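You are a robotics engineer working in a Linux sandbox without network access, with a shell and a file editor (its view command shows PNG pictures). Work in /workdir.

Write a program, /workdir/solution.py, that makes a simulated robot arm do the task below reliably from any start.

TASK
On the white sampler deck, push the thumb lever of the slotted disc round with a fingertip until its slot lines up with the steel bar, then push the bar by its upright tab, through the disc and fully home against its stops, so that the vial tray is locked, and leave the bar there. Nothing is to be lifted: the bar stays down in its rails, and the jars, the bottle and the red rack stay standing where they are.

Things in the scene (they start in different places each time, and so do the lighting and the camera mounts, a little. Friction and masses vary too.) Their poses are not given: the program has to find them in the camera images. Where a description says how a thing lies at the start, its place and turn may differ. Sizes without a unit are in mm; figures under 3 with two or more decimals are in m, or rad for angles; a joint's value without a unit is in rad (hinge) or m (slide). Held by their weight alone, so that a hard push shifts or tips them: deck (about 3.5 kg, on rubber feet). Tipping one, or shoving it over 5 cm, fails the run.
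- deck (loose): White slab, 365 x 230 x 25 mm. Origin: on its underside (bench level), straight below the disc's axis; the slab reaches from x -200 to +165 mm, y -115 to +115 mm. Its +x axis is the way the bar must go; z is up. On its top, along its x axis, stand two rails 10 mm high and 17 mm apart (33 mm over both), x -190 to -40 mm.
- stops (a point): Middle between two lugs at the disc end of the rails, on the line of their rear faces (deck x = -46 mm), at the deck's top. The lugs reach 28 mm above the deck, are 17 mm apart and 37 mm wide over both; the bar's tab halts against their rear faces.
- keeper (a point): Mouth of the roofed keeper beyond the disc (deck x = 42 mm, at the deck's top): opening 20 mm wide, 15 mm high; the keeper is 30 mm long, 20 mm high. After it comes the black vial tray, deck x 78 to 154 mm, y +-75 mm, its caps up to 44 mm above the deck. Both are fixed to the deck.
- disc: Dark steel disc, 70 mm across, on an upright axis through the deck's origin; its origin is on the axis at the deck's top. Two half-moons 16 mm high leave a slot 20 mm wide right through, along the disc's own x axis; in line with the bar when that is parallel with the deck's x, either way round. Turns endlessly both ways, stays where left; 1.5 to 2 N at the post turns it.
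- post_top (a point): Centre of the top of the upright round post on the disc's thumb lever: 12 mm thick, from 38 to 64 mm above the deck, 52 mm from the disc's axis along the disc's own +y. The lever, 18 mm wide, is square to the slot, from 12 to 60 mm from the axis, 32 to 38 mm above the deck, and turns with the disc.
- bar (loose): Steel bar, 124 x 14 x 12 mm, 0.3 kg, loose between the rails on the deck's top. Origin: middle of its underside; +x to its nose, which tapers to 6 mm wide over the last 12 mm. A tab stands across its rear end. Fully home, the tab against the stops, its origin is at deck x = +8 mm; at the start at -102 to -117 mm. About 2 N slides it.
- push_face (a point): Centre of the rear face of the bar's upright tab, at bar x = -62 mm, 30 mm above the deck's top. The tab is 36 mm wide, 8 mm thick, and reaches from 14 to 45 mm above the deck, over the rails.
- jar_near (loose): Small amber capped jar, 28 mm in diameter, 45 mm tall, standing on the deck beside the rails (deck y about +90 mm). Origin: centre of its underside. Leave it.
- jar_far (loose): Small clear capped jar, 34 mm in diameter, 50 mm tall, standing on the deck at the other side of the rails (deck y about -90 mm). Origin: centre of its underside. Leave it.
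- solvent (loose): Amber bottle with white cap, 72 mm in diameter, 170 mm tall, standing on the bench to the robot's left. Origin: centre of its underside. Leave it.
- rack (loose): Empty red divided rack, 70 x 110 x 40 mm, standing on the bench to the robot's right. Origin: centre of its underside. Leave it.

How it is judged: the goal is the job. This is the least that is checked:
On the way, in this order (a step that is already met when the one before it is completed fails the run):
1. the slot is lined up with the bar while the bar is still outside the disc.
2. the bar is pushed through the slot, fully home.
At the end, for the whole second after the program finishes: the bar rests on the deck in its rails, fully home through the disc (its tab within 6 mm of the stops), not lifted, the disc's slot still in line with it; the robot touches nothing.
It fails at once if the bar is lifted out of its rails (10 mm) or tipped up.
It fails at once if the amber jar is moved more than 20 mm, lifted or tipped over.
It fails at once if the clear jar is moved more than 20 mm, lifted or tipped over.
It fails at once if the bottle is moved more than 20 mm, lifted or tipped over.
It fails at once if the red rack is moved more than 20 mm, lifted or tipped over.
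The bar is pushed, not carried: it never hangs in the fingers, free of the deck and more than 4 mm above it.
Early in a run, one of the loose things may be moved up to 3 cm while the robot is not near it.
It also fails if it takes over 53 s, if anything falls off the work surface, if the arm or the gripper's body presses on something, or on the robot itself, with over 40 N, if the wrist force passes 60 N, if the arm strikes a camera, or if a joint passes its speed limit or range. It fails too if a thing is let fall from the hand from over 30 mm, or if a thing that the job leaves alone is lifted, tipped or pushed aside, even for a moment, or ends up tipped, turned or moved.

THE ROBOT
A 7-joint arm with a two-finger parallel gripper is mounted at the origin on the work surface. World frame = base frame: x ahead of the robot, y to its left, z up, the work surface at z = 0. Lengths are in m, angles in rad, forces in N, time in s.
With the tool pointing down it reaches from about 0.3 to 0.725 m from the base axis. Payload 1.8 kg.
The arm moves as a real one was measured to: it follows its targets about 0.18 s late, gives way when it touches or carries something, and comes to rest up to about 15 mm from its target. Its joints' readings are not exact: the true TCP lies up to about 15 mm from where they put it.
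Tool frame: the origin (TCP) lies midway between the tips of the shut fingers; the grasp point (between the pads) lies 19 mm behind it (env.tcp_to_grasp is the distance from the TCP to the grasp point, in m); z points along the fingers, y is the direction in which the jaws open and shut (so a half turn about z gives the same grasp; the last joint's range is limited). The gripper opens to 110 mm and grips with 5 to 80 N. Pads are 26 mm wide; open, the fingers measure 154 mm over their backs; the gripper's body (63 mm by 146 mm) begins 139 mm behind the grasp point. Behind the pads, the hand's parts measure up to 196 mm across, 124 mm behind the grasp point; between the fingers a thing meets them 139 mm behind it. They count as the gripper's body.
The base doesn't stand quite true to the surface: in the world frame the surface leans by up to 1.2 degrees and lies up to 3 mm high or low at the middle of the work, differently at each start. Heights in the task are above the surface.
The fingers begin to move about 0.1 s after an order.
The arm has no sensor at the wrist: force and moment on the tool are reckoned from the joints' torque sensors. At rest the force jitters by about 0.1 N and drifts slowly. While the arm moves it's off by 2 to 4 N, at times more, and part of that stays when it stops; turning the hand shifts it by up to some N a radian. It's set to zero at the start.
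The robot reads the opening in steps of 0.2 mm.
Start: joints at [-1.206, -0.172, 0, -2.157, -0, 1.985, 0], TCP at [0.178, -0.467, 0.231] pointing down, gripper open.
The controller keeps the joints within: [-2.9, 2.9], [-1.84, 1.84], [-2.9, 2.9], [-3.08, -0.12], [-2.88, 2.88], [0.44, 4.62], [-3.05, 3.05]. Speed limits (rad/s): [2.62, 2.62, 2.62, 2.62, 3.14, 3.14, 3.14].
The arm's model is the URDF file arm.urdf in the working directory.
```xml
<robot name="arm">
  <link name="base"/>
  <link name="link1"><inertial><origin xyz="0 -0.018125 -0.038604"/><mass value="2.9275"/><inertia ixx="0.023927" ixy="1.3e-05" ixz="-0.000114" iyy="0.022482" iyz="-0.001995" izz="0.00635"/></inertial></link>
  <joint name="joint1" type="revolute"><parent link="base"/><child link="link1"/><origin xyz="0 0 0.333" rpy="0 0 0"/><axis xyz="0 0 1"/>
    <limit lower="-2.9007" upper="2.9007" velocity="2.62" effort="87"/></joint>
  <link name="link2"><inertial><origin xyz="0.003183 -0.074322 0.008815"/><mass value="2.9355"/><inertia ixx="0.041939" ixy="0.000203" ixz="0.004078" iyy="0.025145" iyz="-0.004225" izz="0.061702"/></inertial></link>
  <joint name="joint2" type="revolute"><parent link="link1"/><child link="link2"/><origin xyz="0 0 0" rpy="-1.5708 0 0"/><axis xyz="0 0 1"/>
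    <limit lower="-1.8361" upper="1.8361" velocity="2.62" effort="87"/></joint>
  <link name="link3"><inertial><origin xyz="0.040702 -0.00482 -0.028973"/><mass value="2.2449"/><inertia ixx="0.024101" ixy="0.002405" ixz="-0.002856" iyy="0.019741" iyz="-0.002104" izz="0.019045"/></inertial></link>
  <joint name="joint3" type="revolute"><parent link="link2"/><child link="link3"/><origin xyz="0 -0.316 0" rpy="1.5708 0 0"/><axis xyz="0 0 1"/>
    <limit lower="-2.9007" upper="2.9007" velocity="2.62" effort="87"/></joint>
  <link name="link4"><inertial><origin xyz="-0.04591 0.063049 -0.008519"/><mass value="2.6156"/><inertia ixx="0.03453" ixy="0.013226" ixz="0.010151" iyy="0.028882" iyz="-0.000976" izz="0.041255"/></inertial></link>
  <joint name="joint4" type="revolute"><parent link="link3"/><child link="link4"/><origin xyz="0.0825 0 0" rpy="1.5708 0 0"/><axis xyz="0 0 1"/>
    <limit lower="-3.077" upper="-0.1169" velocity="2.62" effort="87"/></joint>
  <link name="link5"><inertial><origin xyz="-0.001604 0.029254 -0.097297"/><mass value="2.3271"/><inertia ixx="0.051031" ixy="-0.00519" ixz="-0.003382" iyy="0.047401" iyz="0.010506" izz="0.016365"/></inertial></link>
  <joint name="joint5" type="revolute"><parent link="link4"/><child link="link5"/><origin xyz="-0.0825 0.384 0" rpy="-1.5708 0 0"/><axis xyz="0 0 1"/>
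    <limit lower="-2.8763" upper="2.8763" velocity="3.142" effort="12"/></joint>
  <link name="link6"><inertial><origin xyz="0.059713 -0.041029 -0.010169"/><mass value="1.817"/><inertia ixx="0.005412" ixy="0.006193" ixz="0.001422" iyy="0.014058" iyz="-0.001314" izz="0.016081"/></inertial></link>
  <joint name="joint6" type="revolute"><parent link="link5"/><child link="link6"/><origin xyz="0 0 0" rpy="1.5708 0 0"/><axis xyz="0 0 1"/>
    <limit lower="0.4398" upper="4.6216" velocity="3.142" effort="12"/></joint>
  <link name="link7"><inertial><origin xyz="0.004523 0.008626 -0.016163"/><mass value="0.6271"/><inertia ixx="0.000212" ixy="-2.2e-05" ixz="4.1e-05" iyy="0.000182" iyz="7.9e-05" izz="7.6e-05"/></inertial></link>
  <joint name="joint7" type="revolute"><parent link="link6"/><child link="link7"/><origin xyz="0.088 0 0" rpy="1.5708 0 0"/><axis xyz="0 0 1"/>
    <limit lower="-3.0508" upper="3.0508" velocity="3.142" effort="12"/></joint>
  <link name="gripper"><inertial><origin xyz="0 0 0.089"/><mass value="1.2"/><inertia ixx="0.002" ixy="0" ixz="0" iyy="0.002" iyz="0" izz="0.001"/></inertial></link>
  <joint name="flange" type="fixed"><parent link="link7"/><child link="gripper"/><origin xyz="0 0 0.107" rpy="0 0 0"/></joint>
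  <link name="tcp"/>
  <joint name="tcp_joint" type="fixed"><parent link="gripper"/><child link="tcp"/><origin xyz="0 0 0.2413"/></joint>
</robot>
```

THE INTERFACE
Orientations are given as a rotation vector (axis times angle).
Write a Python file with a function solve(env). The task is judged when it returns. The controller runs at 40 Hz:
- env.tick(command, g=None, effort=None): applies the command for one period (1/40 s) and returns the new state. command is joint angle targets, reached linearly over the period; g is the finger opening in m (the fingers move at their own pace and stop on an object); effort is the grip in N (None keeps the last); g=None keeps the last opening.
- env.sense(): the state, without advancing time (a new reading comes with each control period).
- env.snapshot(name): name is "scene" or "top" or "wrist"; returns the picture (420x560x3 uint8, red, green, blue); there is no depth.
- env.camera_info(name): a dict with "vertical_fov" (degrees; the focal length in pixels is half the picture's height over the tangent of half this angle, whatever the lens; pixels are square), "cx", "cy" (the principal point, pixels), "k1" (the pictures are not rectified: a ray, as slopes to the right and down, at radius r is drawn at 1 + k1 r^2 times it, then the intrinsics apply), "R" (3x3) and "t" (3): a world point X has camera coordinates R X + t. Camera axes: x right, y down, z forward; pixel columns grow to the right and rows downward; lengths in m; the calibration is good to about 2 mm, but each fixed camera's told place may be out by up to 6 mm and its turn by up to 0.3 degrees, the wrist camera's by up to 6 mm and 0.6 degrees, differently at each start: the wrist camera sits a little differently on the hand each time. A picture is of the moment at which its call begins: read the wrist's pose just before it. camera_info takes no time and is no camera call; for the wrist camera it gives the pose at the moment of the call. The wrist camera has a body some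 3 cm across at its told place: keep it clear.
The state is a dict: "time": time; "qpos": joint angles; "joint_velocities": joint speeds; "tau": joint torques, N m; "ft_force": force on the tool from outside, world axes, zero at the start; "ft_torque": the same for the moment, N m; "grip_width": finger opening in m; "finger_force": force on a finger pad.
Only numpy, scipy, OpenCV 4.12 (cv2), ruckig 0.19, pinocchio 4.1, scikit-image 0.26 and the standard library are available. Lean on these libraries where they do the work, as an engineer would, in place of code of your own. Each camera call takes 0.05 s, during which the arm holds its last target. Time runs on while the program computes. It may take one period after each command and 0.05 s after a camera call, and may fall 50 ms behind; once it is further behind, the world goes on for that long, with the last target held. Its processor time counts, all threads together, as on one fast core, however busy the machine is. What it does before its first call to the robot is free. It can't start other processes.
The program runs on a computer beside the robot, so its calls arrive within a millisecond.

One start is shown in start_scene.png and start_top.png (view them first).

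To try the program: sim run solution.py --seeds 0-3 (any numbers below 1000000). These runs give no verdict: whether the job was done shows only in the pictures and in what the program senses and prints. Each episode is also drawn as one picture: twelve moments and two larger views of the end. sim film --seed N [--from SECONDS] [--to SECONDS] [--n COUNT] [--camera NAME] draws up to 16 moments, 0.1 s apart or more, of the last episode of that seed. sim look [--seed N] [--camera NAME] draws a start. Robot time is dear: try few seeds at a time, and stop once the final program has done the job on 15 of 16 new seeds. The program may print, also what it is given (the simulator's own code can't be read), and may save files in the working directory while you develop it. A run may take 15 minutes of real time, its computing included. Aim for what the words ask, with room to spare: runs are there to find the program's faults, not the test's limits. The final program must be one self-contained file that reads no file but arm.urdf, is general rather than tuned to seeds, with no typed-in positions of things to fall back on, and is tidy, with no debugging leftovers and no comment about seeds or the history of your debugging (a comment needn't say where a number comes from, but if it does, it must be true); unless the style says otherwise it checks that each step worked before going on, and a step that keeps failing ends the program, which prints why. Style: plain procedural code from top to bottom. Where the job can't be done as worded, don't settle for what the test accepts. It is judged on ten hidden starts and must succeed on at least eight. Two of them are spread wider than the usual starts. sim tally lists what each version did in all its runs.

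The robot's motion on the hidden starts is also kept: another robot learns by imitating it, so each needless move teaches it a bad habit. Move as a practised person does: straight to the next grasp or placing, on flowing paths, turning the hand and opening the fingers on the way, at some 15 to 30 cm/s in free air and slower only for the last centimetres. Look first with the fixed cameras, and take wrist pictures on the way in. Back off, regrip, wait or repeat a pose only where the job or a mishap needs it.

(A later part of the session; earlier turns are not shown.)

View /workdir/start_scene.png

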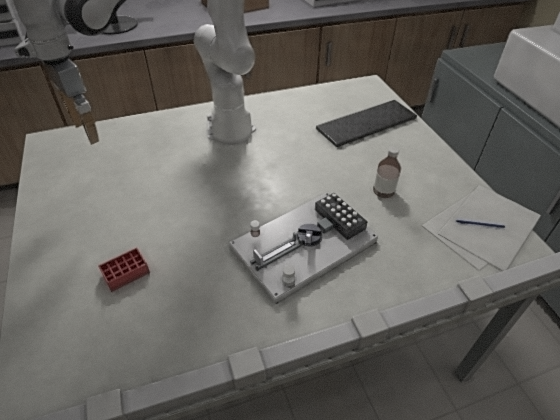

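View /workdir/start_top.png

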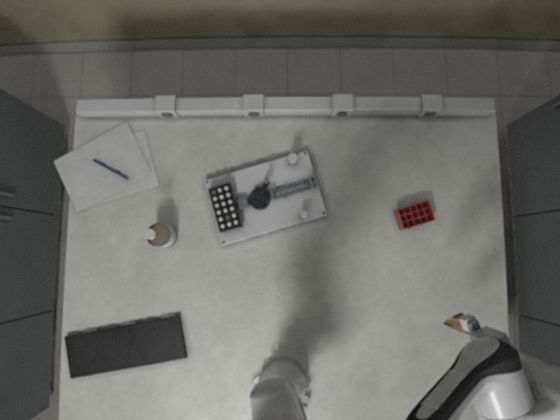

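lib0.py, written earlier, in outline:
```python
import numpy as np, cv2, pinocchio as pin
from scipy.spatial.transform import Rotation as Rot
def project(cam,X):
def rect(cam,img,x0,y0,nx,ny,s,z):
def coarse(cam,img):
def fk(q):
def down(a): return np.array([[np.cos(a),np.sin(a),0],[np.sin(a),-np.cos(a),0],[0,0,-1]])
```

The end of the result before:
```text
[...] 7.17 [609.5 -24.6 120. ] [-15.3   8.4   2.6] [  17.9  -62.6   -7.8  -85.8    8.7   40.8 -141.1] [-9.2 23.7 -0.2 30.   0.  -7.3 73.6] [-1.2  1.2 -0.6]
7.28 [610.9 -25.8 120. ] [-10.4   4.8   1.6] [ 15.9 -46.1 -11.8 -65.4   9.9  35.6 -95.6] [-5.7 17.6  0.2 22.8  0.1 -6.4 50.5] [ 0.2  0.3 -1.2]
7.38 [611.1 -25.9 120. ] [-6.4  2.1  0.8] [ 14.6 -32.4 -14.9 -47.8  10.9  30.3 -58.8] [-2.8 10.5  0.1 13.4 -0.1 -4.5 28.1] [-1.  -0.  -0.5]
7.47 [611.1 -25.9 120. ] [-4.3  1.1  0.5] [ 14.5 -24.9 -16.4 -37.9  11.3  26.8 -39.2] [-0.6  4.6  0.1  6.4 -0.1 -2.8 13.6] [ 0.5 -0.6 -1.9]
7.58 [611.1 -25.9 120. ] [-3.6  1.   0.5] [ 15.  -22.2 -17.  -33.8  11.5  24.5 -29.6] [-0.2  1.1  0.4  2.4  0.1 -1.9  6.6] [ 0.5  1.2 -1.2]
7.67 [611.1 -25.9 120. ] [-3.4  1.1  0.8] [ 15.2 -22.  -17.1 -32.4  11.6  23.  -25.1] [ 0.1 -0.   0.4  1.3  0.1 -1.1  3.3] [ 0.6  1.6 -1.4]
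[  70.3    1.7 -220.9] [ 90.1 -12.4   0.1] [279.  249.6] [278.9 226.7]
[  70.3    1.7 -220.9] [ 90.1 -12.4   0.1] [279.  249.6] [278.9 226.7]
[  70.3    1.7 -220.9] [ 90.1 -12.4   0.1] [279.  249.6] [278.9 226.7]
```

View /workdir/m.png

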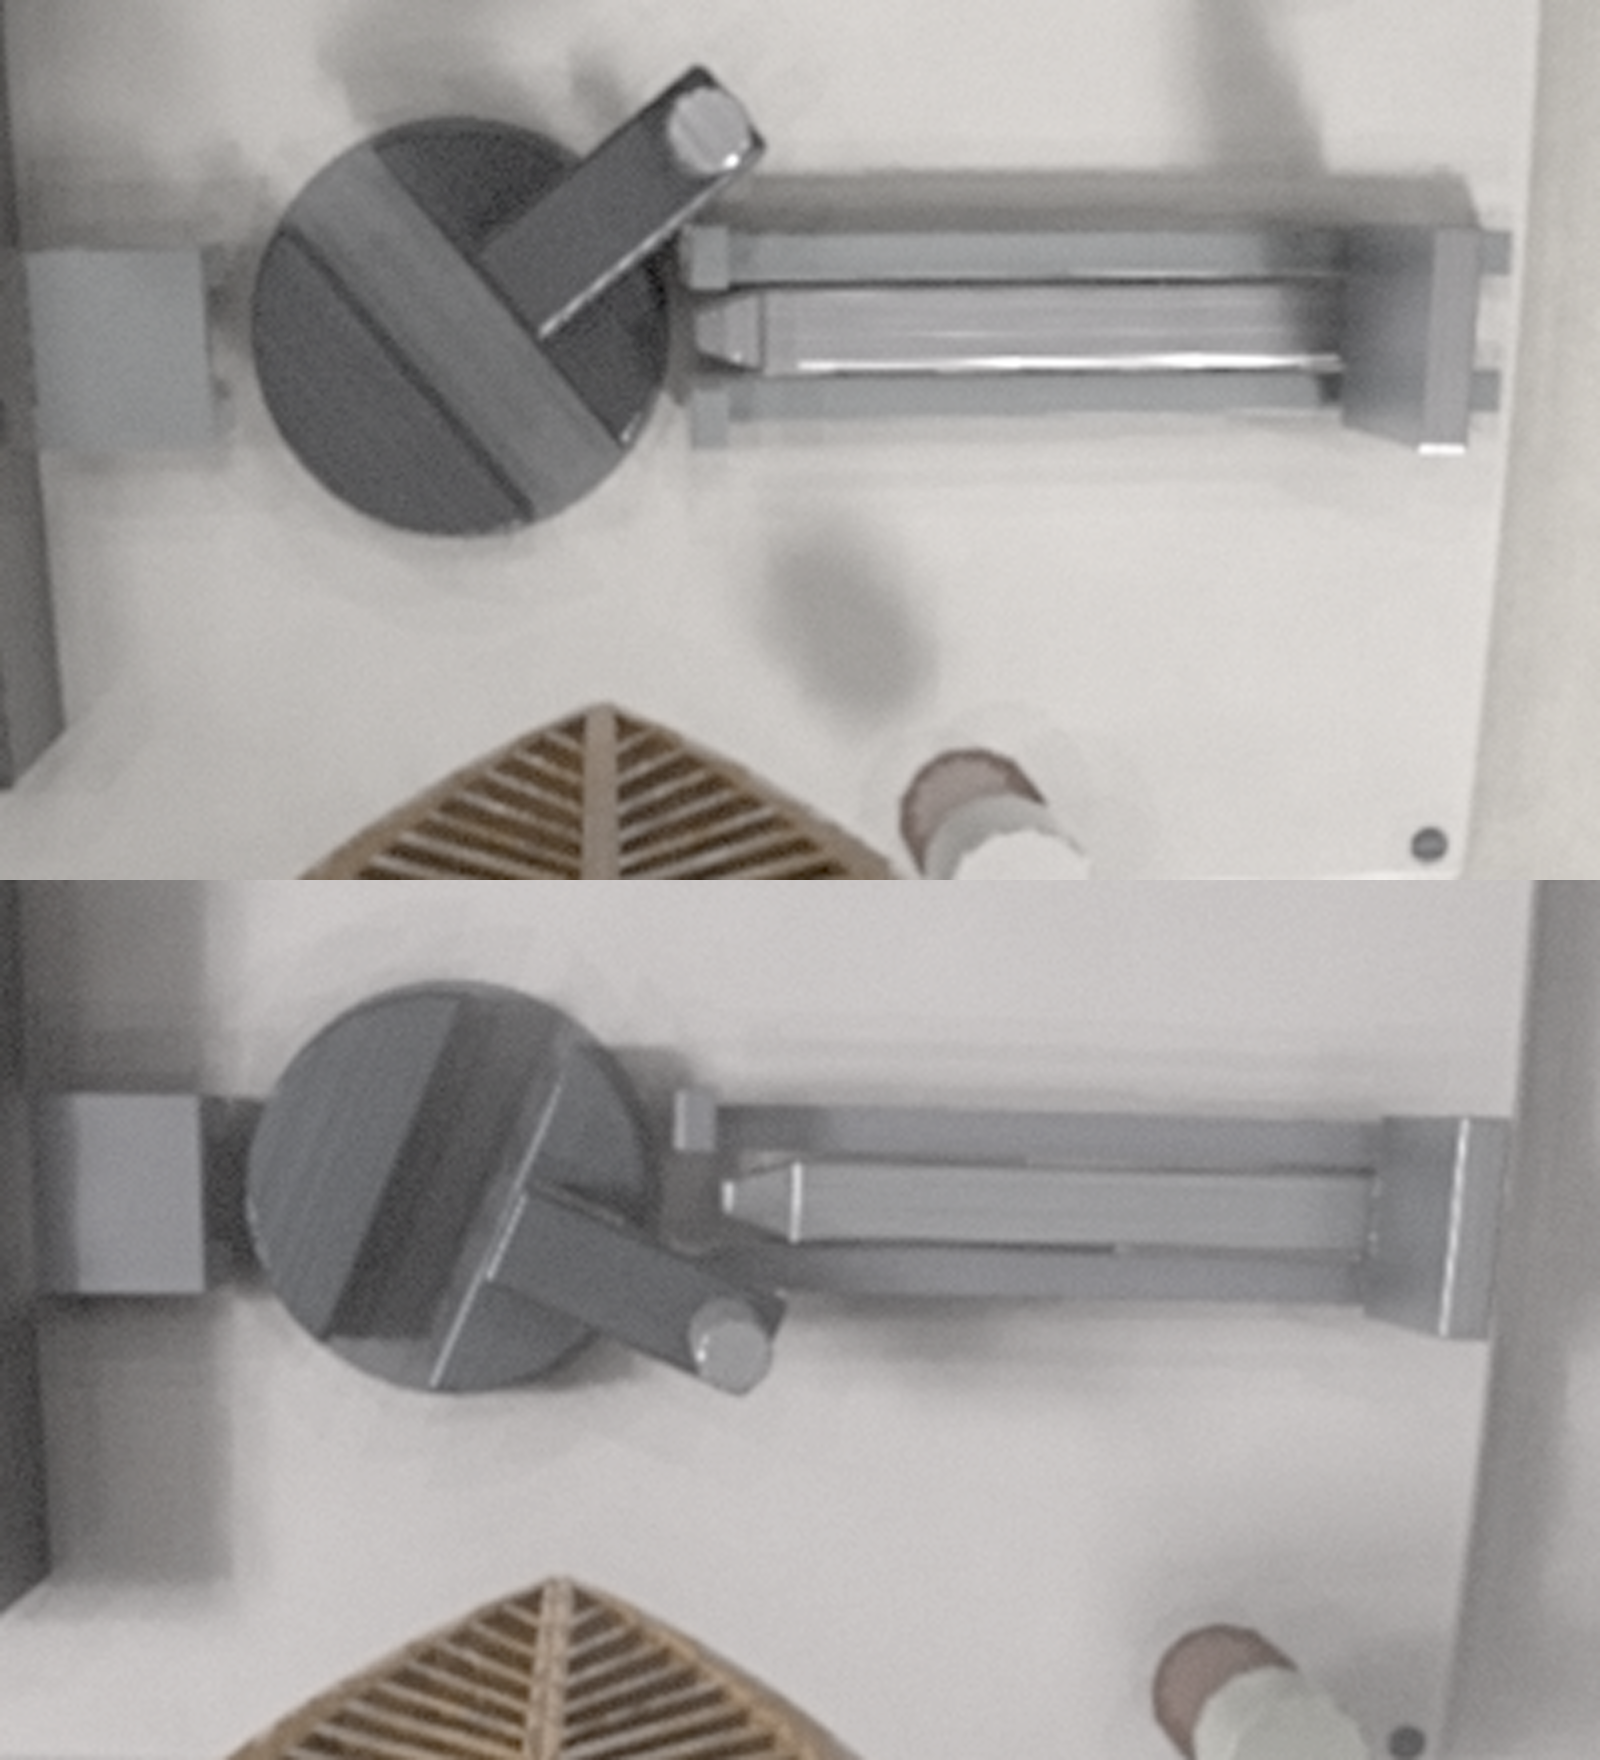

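```bash
cd /workdir; cat > b.py <<'E'
from lib0 import *
import pickle,glob
from scipy.optimize import least_squares
np.set_printoptions(precision=2,suppress=True,linewidth=200)
# measure caps / screws by bundle adjustment
obs=[];views=[]
for k,f in enumerate(sorted(glob.glob('d/p1*'))):
    s,log=pickle.load(open(f,'rb'))
    v,x,y,a=coarse(*s[0][2:]); Rd=Rot.from_euler('z',a).as_matrix()
    for n,st,c,im in s[2:5]:
        c=dict(c); c['t']=c['R']@[x,y,.025]+c['t']; c['R']=c['R']@Rd
        views.append((c,im))
out=[]
for c,im in (views[1],views[4]):
    r=[rect(c,im,-.22,-.13,1000,650,.0004,z)[...,::-1] for z in (0,.044)]
    out.append(np.hstack(r))
cv2.imwrite('m.png',np.vstack(out))
o=[]
for f in sorted(glob.glob('d/start*')):
    im=pickle.load(open(f,'rb'))['wrist'][1]; h=cv2.cvtColor(cv2.GaussianBlur(im,(0,0),.8),cv2.COLOR_RGB2HSV)
    m=cv2.inRange(h,(8,70,15),(28,255,255))
    o.append(cv2.resize(np.hstack([im[210:310,130:430,::-1],cv2.cvtColor(m,8)[210:310,130:430]]),None,fx=3,fy=3,interpolation=0))
cv2.imwrite('m0.png',np.vstack(o))
E
python b.py
```

View /workdir/m.png

View /workdir/m0.png

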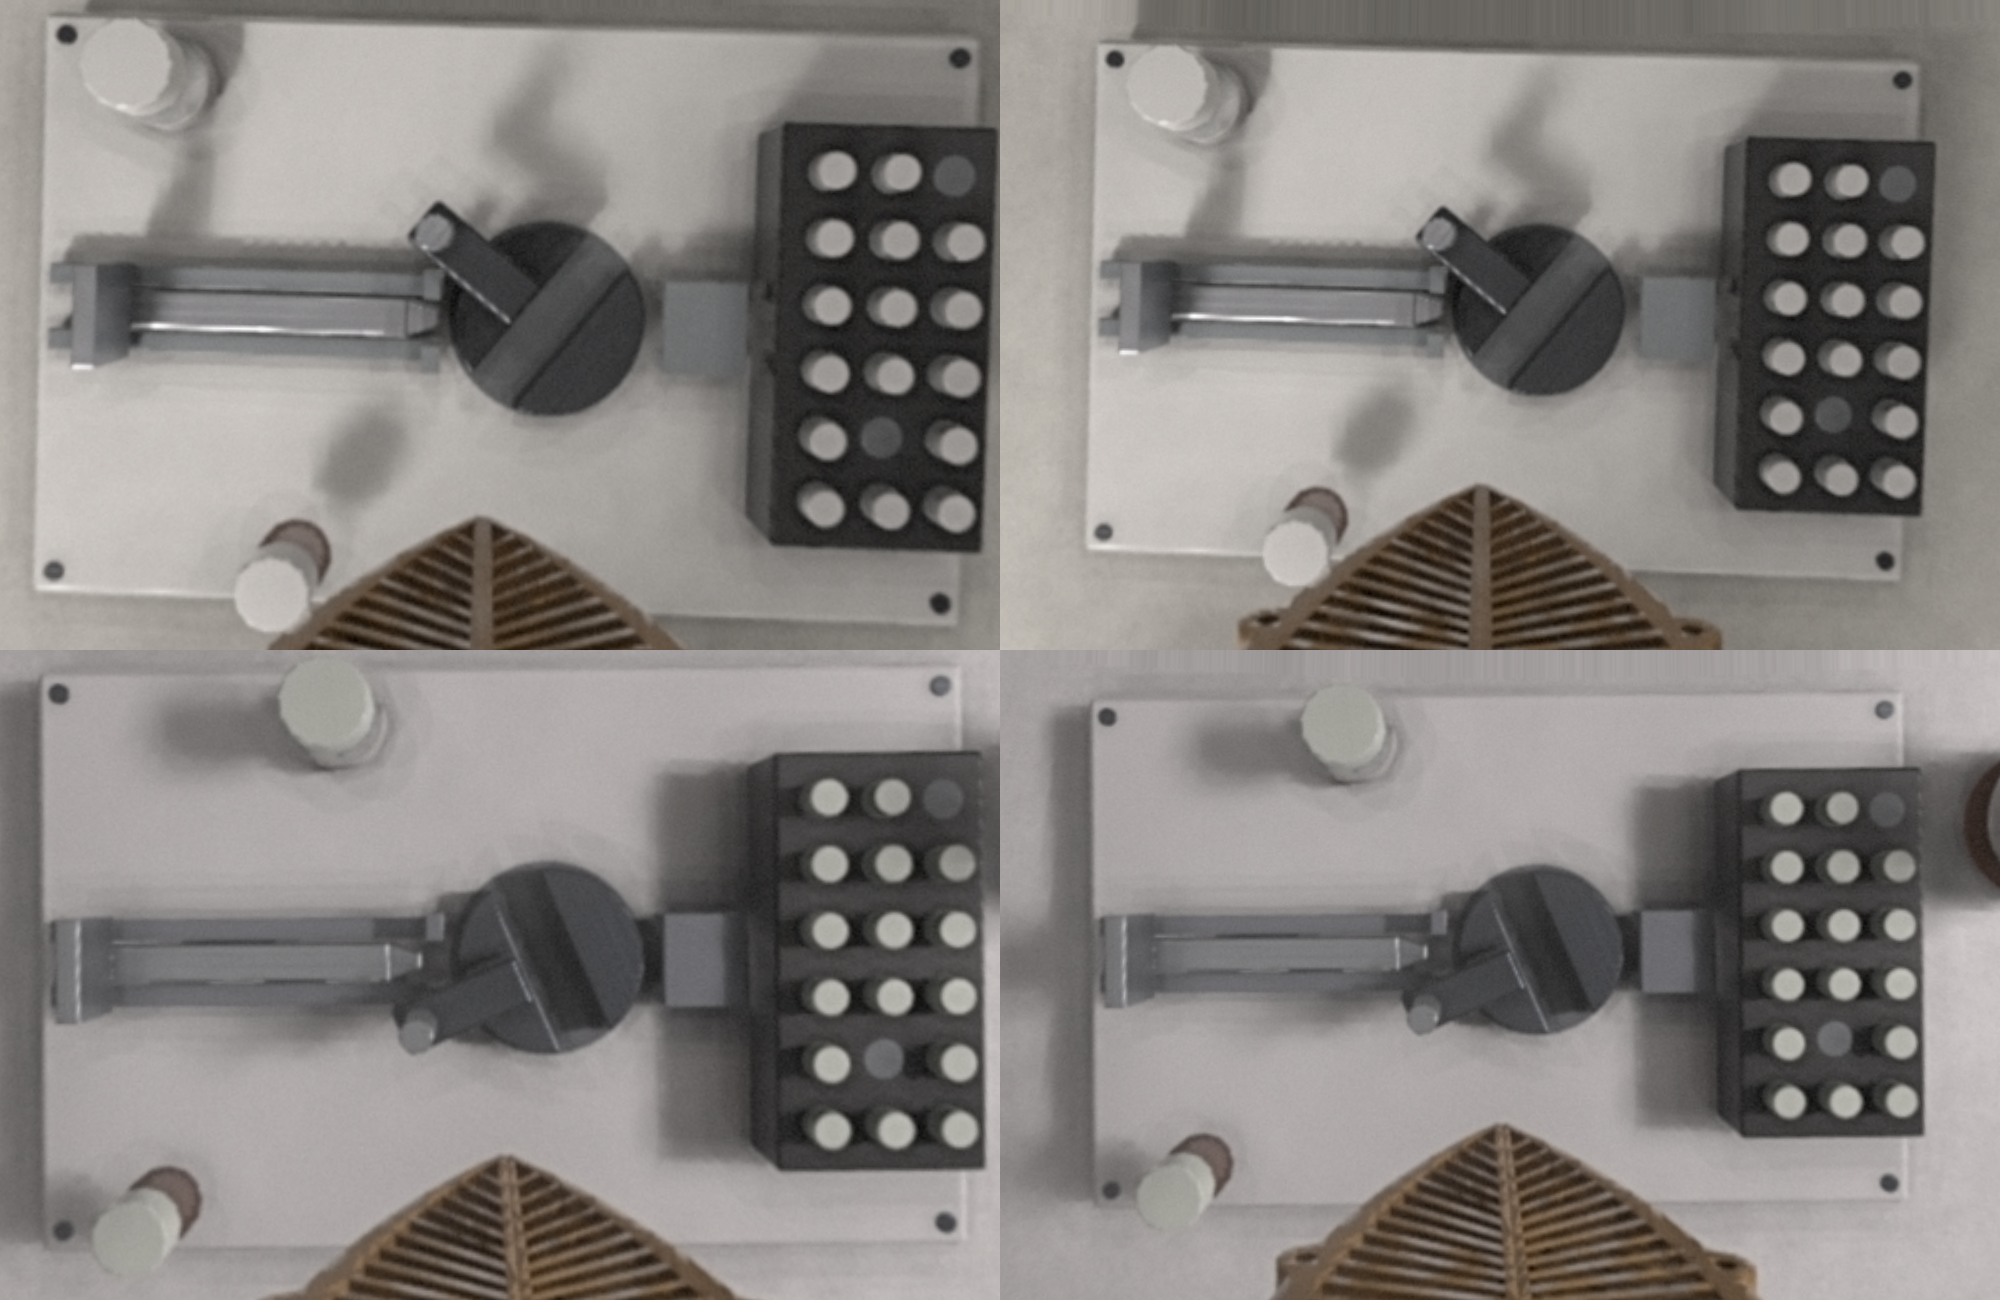

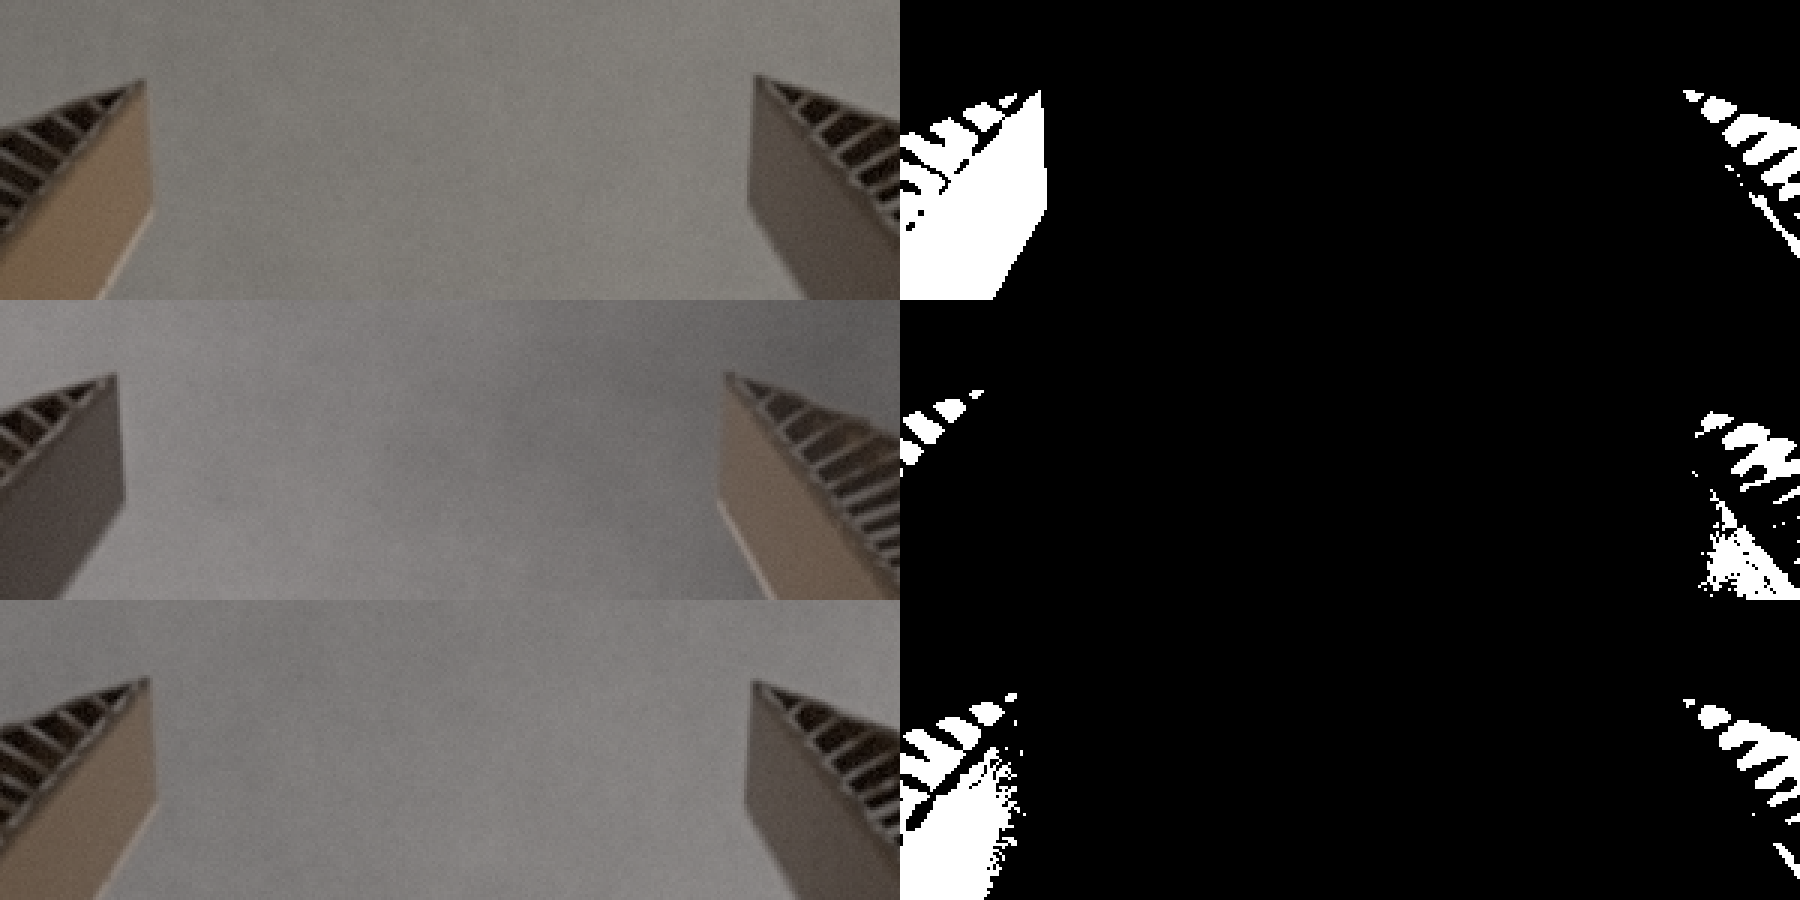

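```bash
cd /workdir; cat > c.py <<'E'
from lib0 import *
import pickle,glob
from scipy.optimize import least_squares
np.set_printoptions(precision=2,suppress=True,linewidth=200)
def line(a,b,z0,z1,pol,n):
    a=np.array(a,float);b=np.array(b,float);d=(b-a)/np.linalg.norm(b-a)
    return np.array([[*(a+(b-a)*u),d[1],-d[0],z0,z1,pol] for u in (np.arange(n)+.5)/n])
def box(x0,x1,y0,y1,z0,z1,pol,n):
    c=[(x0,y0),(x1,y0),(x1,y1),(x0,y1)]
    return np.vstack([line(c[i],c[(i+1)%4],z0,z1,pol,n) for i in range(4)])
def circ(x,y,r,z0,z1,pol,n):
    return np.array([[x+r*np.cos(a),y+r*np.sin(a),np.cos(a),np.sin(a),z0,z1,pol] for a in np.arange(n)*2*np.pi/n])
def model(g):
    th,cx,px,py,cr,si,sr,kw,dh,ch=g
    return np.vstack([box(-200,165,-115,115,0,0,0,20),box(78,154,-75,75,0,th,1,16),circ(0,0,35,0,dh,1,40),
     line((-160,-16.5),(-55,-16.5),0,10,1,15),line((-55,16.5),(-160,16.5),0,10,1,15),line((44,-kw),(70,-kw),0,20,0,6),line((70,kw),(44,kw),0,20,0,6)]
     +[circ(cx+i*px,(j-2.5)*py,cr,ch,ch,-1,8) for i in(-1,0,1) for j in range(6) if (i,j) not in((1,0),(0,4))]
     +[circ(x,y,sr,0.5,0.5,1,8) for x in(-200+si,165-si) for y in(-115+si,115-si)])
def pix(c,p,E):
    R=Rot.from_rotvec(p[3:]).as_matrix(); eye=R.T@(-c['R'].T@c['t']-p[:3])*1000
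    z=np.where(((eye[:2]-E[:,:2])*E[:,2:4]).sum(1)>0,E[:,4],E[:,5])
    P=np.c_[E[:,:2],z]; a=project(c,P@R.T/1000+p[:3]); b=project(c,(P+np.c_[E[:,2:4],0*z])@R.T/1000+p[:3])-a
    return a,b/np.linalg.norm(b,axis=1,keepdims=True)
def find(g,a,n,pol,r):
    s=np.arange(-r-1,r+1.01,.25); q=(a[:,None]+s[:,None]*n[:,None]).astype(np.float32)
    v=cv2.remap(g,q[...,0],q[...,1],cv2.INTER_CUBIC,borderMode=cv2.BORDER_REPLICATE); d=v[:,8:]-v[:,:-8]
    d=np.where(pol[:,None]==0,abs(d),d*pol[:,None]); k=d.argmax(1)
    return a+n*s[4:-4][k][:,None],(d.max(1)>4)&(k>0)&(k<d.shape[1]-1)&(a>5).all(1)&(a<[555,415]).all(1)
views=[]
for k,f in enumerate(sorted(glob.glob('d/p1*'))):
    s,log=pickle.load(open(f,'rb'))
    v,x,y,a=coarse(*s[0][2:]); Rd=Rot.from_euler('z',a).as_matrix()
    for n,st,c,im in s[2:5]:
        c=dict(c); c['t']=c['R']@[x,y,.025]+c['t']; c['R']=c['R']@Rd
        views.append((c,im,cv2.GaussianBlur(im.mean(2).astype(np.float32),(0,0),.7)))
g=np.array([30,116,23,24,6.5,8,4,17,16,44.]); P=np.array([[-.003,-.004,0,0,0,.025]]*3+[[-.002,-.007,0,0,0,-.01]]*3)
for it,r in enumerate((8,6,4,3,2,2)):
    E=model(g); T=[find(v[2],*pix(v[0],p,E),E[:,6],r) for v,p in zip(views,P)]; N=[pix(v[0],p,E)[1] for v,p in zip(views,P)]
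    def res(x):
        E=model(x[:10]); return np.concatenate([((pix(v[0],p,E)[0]-t[0])*n).sum(1)[t[1]] for v,p,t,n in zip(views,x[10:].reshape(-1,6),T,N)]+[np.repeat((x[:10]-g)*(1 if it<2 else .001),100)])
    o=least_squares(res,np.r_[g,P.ravel()],loss='cauchy',f_scale=r/6,x_scale='jac',max_nfev=15); g=o.x[:10];P=o.x[10:].reshape(-1,6)
    print(g,np.median(abs(o.fun[:-1000])))
print(P*1000)
# fingers
def fpix(c,R,p,w,x,g):
    hw,t0,sl,tap=g; A=[];B=[]
    for s in(1,-1):
        for u in np.linspace(-10,10,12): A.append([u,s*w,0]);B.append([0,-s,0])
        for h in np.linspace(3,45,12):
            A.append([-hw-tap*h,s*w,-h]);B.append([-.5,-s*.8,0])
            A.append([hw+tap*h,s*(w+t0+sl*h),-h]);B.append([.9,s*.3,0])
    Q=Rot.from_euler('z',x[3]/1000).as_matrix();A=np.array(A);B=np.array(B)
    a=project(c,(A@Q.T+x[:3])/1000@R.T+p); b=project(c,((A+B)@Q.T+x[:3])/1000@R.T+p)-a
    return a,b/np.linalg.norm(b,axis=1,keepdims=True)
V=[]
for f in sorted(glob.glob('d/start*')):
    o=pickle.load(open(f,'rb')); c,im=o['wrist']; p,R=fk(o['s']['qpos']); V.append(((c,R,p,o['s']['grip_width']*500),cv2.GaussianBlur(im[...,2].astype(np.float32),(0,0),.7),im))
g=np.array([12.5,1.5,.35,0]);X=np.array([[-4.5,0,0,0],[-4,-5,0,0],[-4.5,0,2,0.]])
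for r in(8,6,4,2,2):
    S=[fpix(*v[0],x,g) for v,x in zip(V,X)];T=[find(v[1],*s,np.ones(72),r) for v,s in zip(V,S)]
    o=least_squares(lambda z:np.concatenate([((fpix(*v[0],x,z[:4])[0]-t[0])*s[1]).sum(1)[t[1]] for v,x,t,s in zip(V,z[4:].reshape(-1,4),T,S)]),np.r_[g,X.ravel()],loss='cauchy',f_scale=r/4)
    g=o.x[:4];X=o.x[4:].reshape(-1,4);print(g.round(3).tolist(),X.ravel(),np.median(abs(o.fun)),len(o.fun))
# arm model
rows=[];y=[]
for f in glob.glob('d/p1*'):
    s,log=pickle.load(open(f,'rb'))
    t=np.array([l[2]['time'] for l in log]);v=np.array([l[2]['joint_velocities'] for l in log]);acc=np.gradient(v,t,axis=0)
    for i,(c,qc,st) in enumerate(log):
        q=st['qpos'];J=pin.computeFrameJacobian(M,D,q,F,pin.LOCAL_WORLD_ALIGNED);e=qc-q
        K=np.diag([40,30,50,25,35,25,10])+J.T@np.diag([750]*3+[15]*3)@J; B=np.diag([4,6,5,5,3,2,1])+J.T@np.diag([37]*3+[2]*3)@J
        rows.append([K@e,B@v[i],K@v[i],pin.rnea(M,D,q,v[i],acc[i])-pin.rnea(M,D,q,0*q,0*q).copy(),np.sign(v[i]),v[i],acc[i]])
rows=np.array(rows)
for j in range(7):
    r=rows[abs(rows[:,5,j])>.02,:,j];A=r[:,[1,2,3,4,6]];w=np.linalg.lstsq(A,r[:,0],rcond=None)[0];print(j,len(r),w,(A@w-r[:,0]).std(),r[:,0].std())
E
python c.py
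```

```text
[ 30.28 116.18  22.35  23.15   5.85   8.31   3.87  17.02  16.03  44.02] 0.9436171675735116
[ 30.47 116.21  22.    23.02   6.14   8.51   3.81  17.    16.06  44.02] 0.4322811118730304
[ 34.61 116.13  21.98  23.02   6.18   8.48   3.77  17.    19.    47.27] 0.2907455128711266
[ 34.78 116.12  21.98  23.02   6.2    8.44   3.93  17.11  19.1   47.52] 0.2508944792757527
[ 34.79 116.1   21.97  23.01   6.19   8.5    3.91  17.06  18.94  47.57] 0.24272587929842562
[ 34.75 116.1   21.98  23.01   6.19   8.49   3.93  17.19  19.02  47.55] 0.24521747698119628
[[ -3.21  -3.44   7.   -10.44 -17.47  29.35]
 [ -2.46  -3.37   7.29 -11.41 -18.52  30.27]
 [ -2.34  -2.93   7.52 -12.1  -18.46  31.77]
 [ -2.66  -7.08   2.14   8.97  -2.16 -10.38]
 [ -1.65  -7.39   3.18   7.46  -1.3   -9.13]
 [ -1.06  -7.42   3.51   3.15  -3.06  -8.11]]
[16.625, -21.187, 0.488, 0.001] [ 0.9   0.14 -0.2  -8.56  1.65 -4.98  0.22 -5.7  -0.06  0.45  1.92 12.7 ] 0.27254280081070137 215
[26.945, -80.477, 0.662, 0.0] [11.2   0.15  1.02 -3.45 11.84 -5.14  1.41 -9.56 10.27  0.69  3.76 15.36] 0.17552065729077312 163
[38.823, -39.265, -61.039, 0.004] [ 23.08   0.19   1.24  -2.32  23.91  -5.26   1.76 -10.28  22.16   0.73   3.53  12.84] 0.18076447214116442 98
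[19.363, -39.265, -61.037, -0.001] [  52.92   50.66  -79.06 1265.87   10.1    13.35   32.47  366.52   22.92  -35.05    9.72 -737.56] 0.16218790191270355 72
[10.459, 124.955, -126.652, -0.202] [  39.41   47.    -57.56 1205.28  -75.06   56.43  226.04  440.2   -17.41  -36.62   65.25 -532.74] 0.15448369239898552 45
0 358 [0.24 0.16 1.75 0.79 1.87] 0.7731824870474816 15.305213746928672
1 343 [-0.53  0.21  2.54  0.88 -1.34] 0.6557938716228683 3.375937598856465
2 227 [0.55 0.13 2.46 1.46 0.01] 0.37577471761090725 11.911676269197942
3 378 [ 3.99 -0.11  1.99  2.85  2.08] 0.6225788437853927 9.76108908640518
4 58 [1.57 0.09 5.2  2.5  2.09] 0.24661328973850025 9.202400523503012
5 233 [ 5.39 -0.03 12.46  0.02  1.12] 0.738262493065801 4.846616442115267
6 378 [ 0.5   0.13 39.92  0.53  0.21] 0.08170526932526206 3.1181652170297744
```

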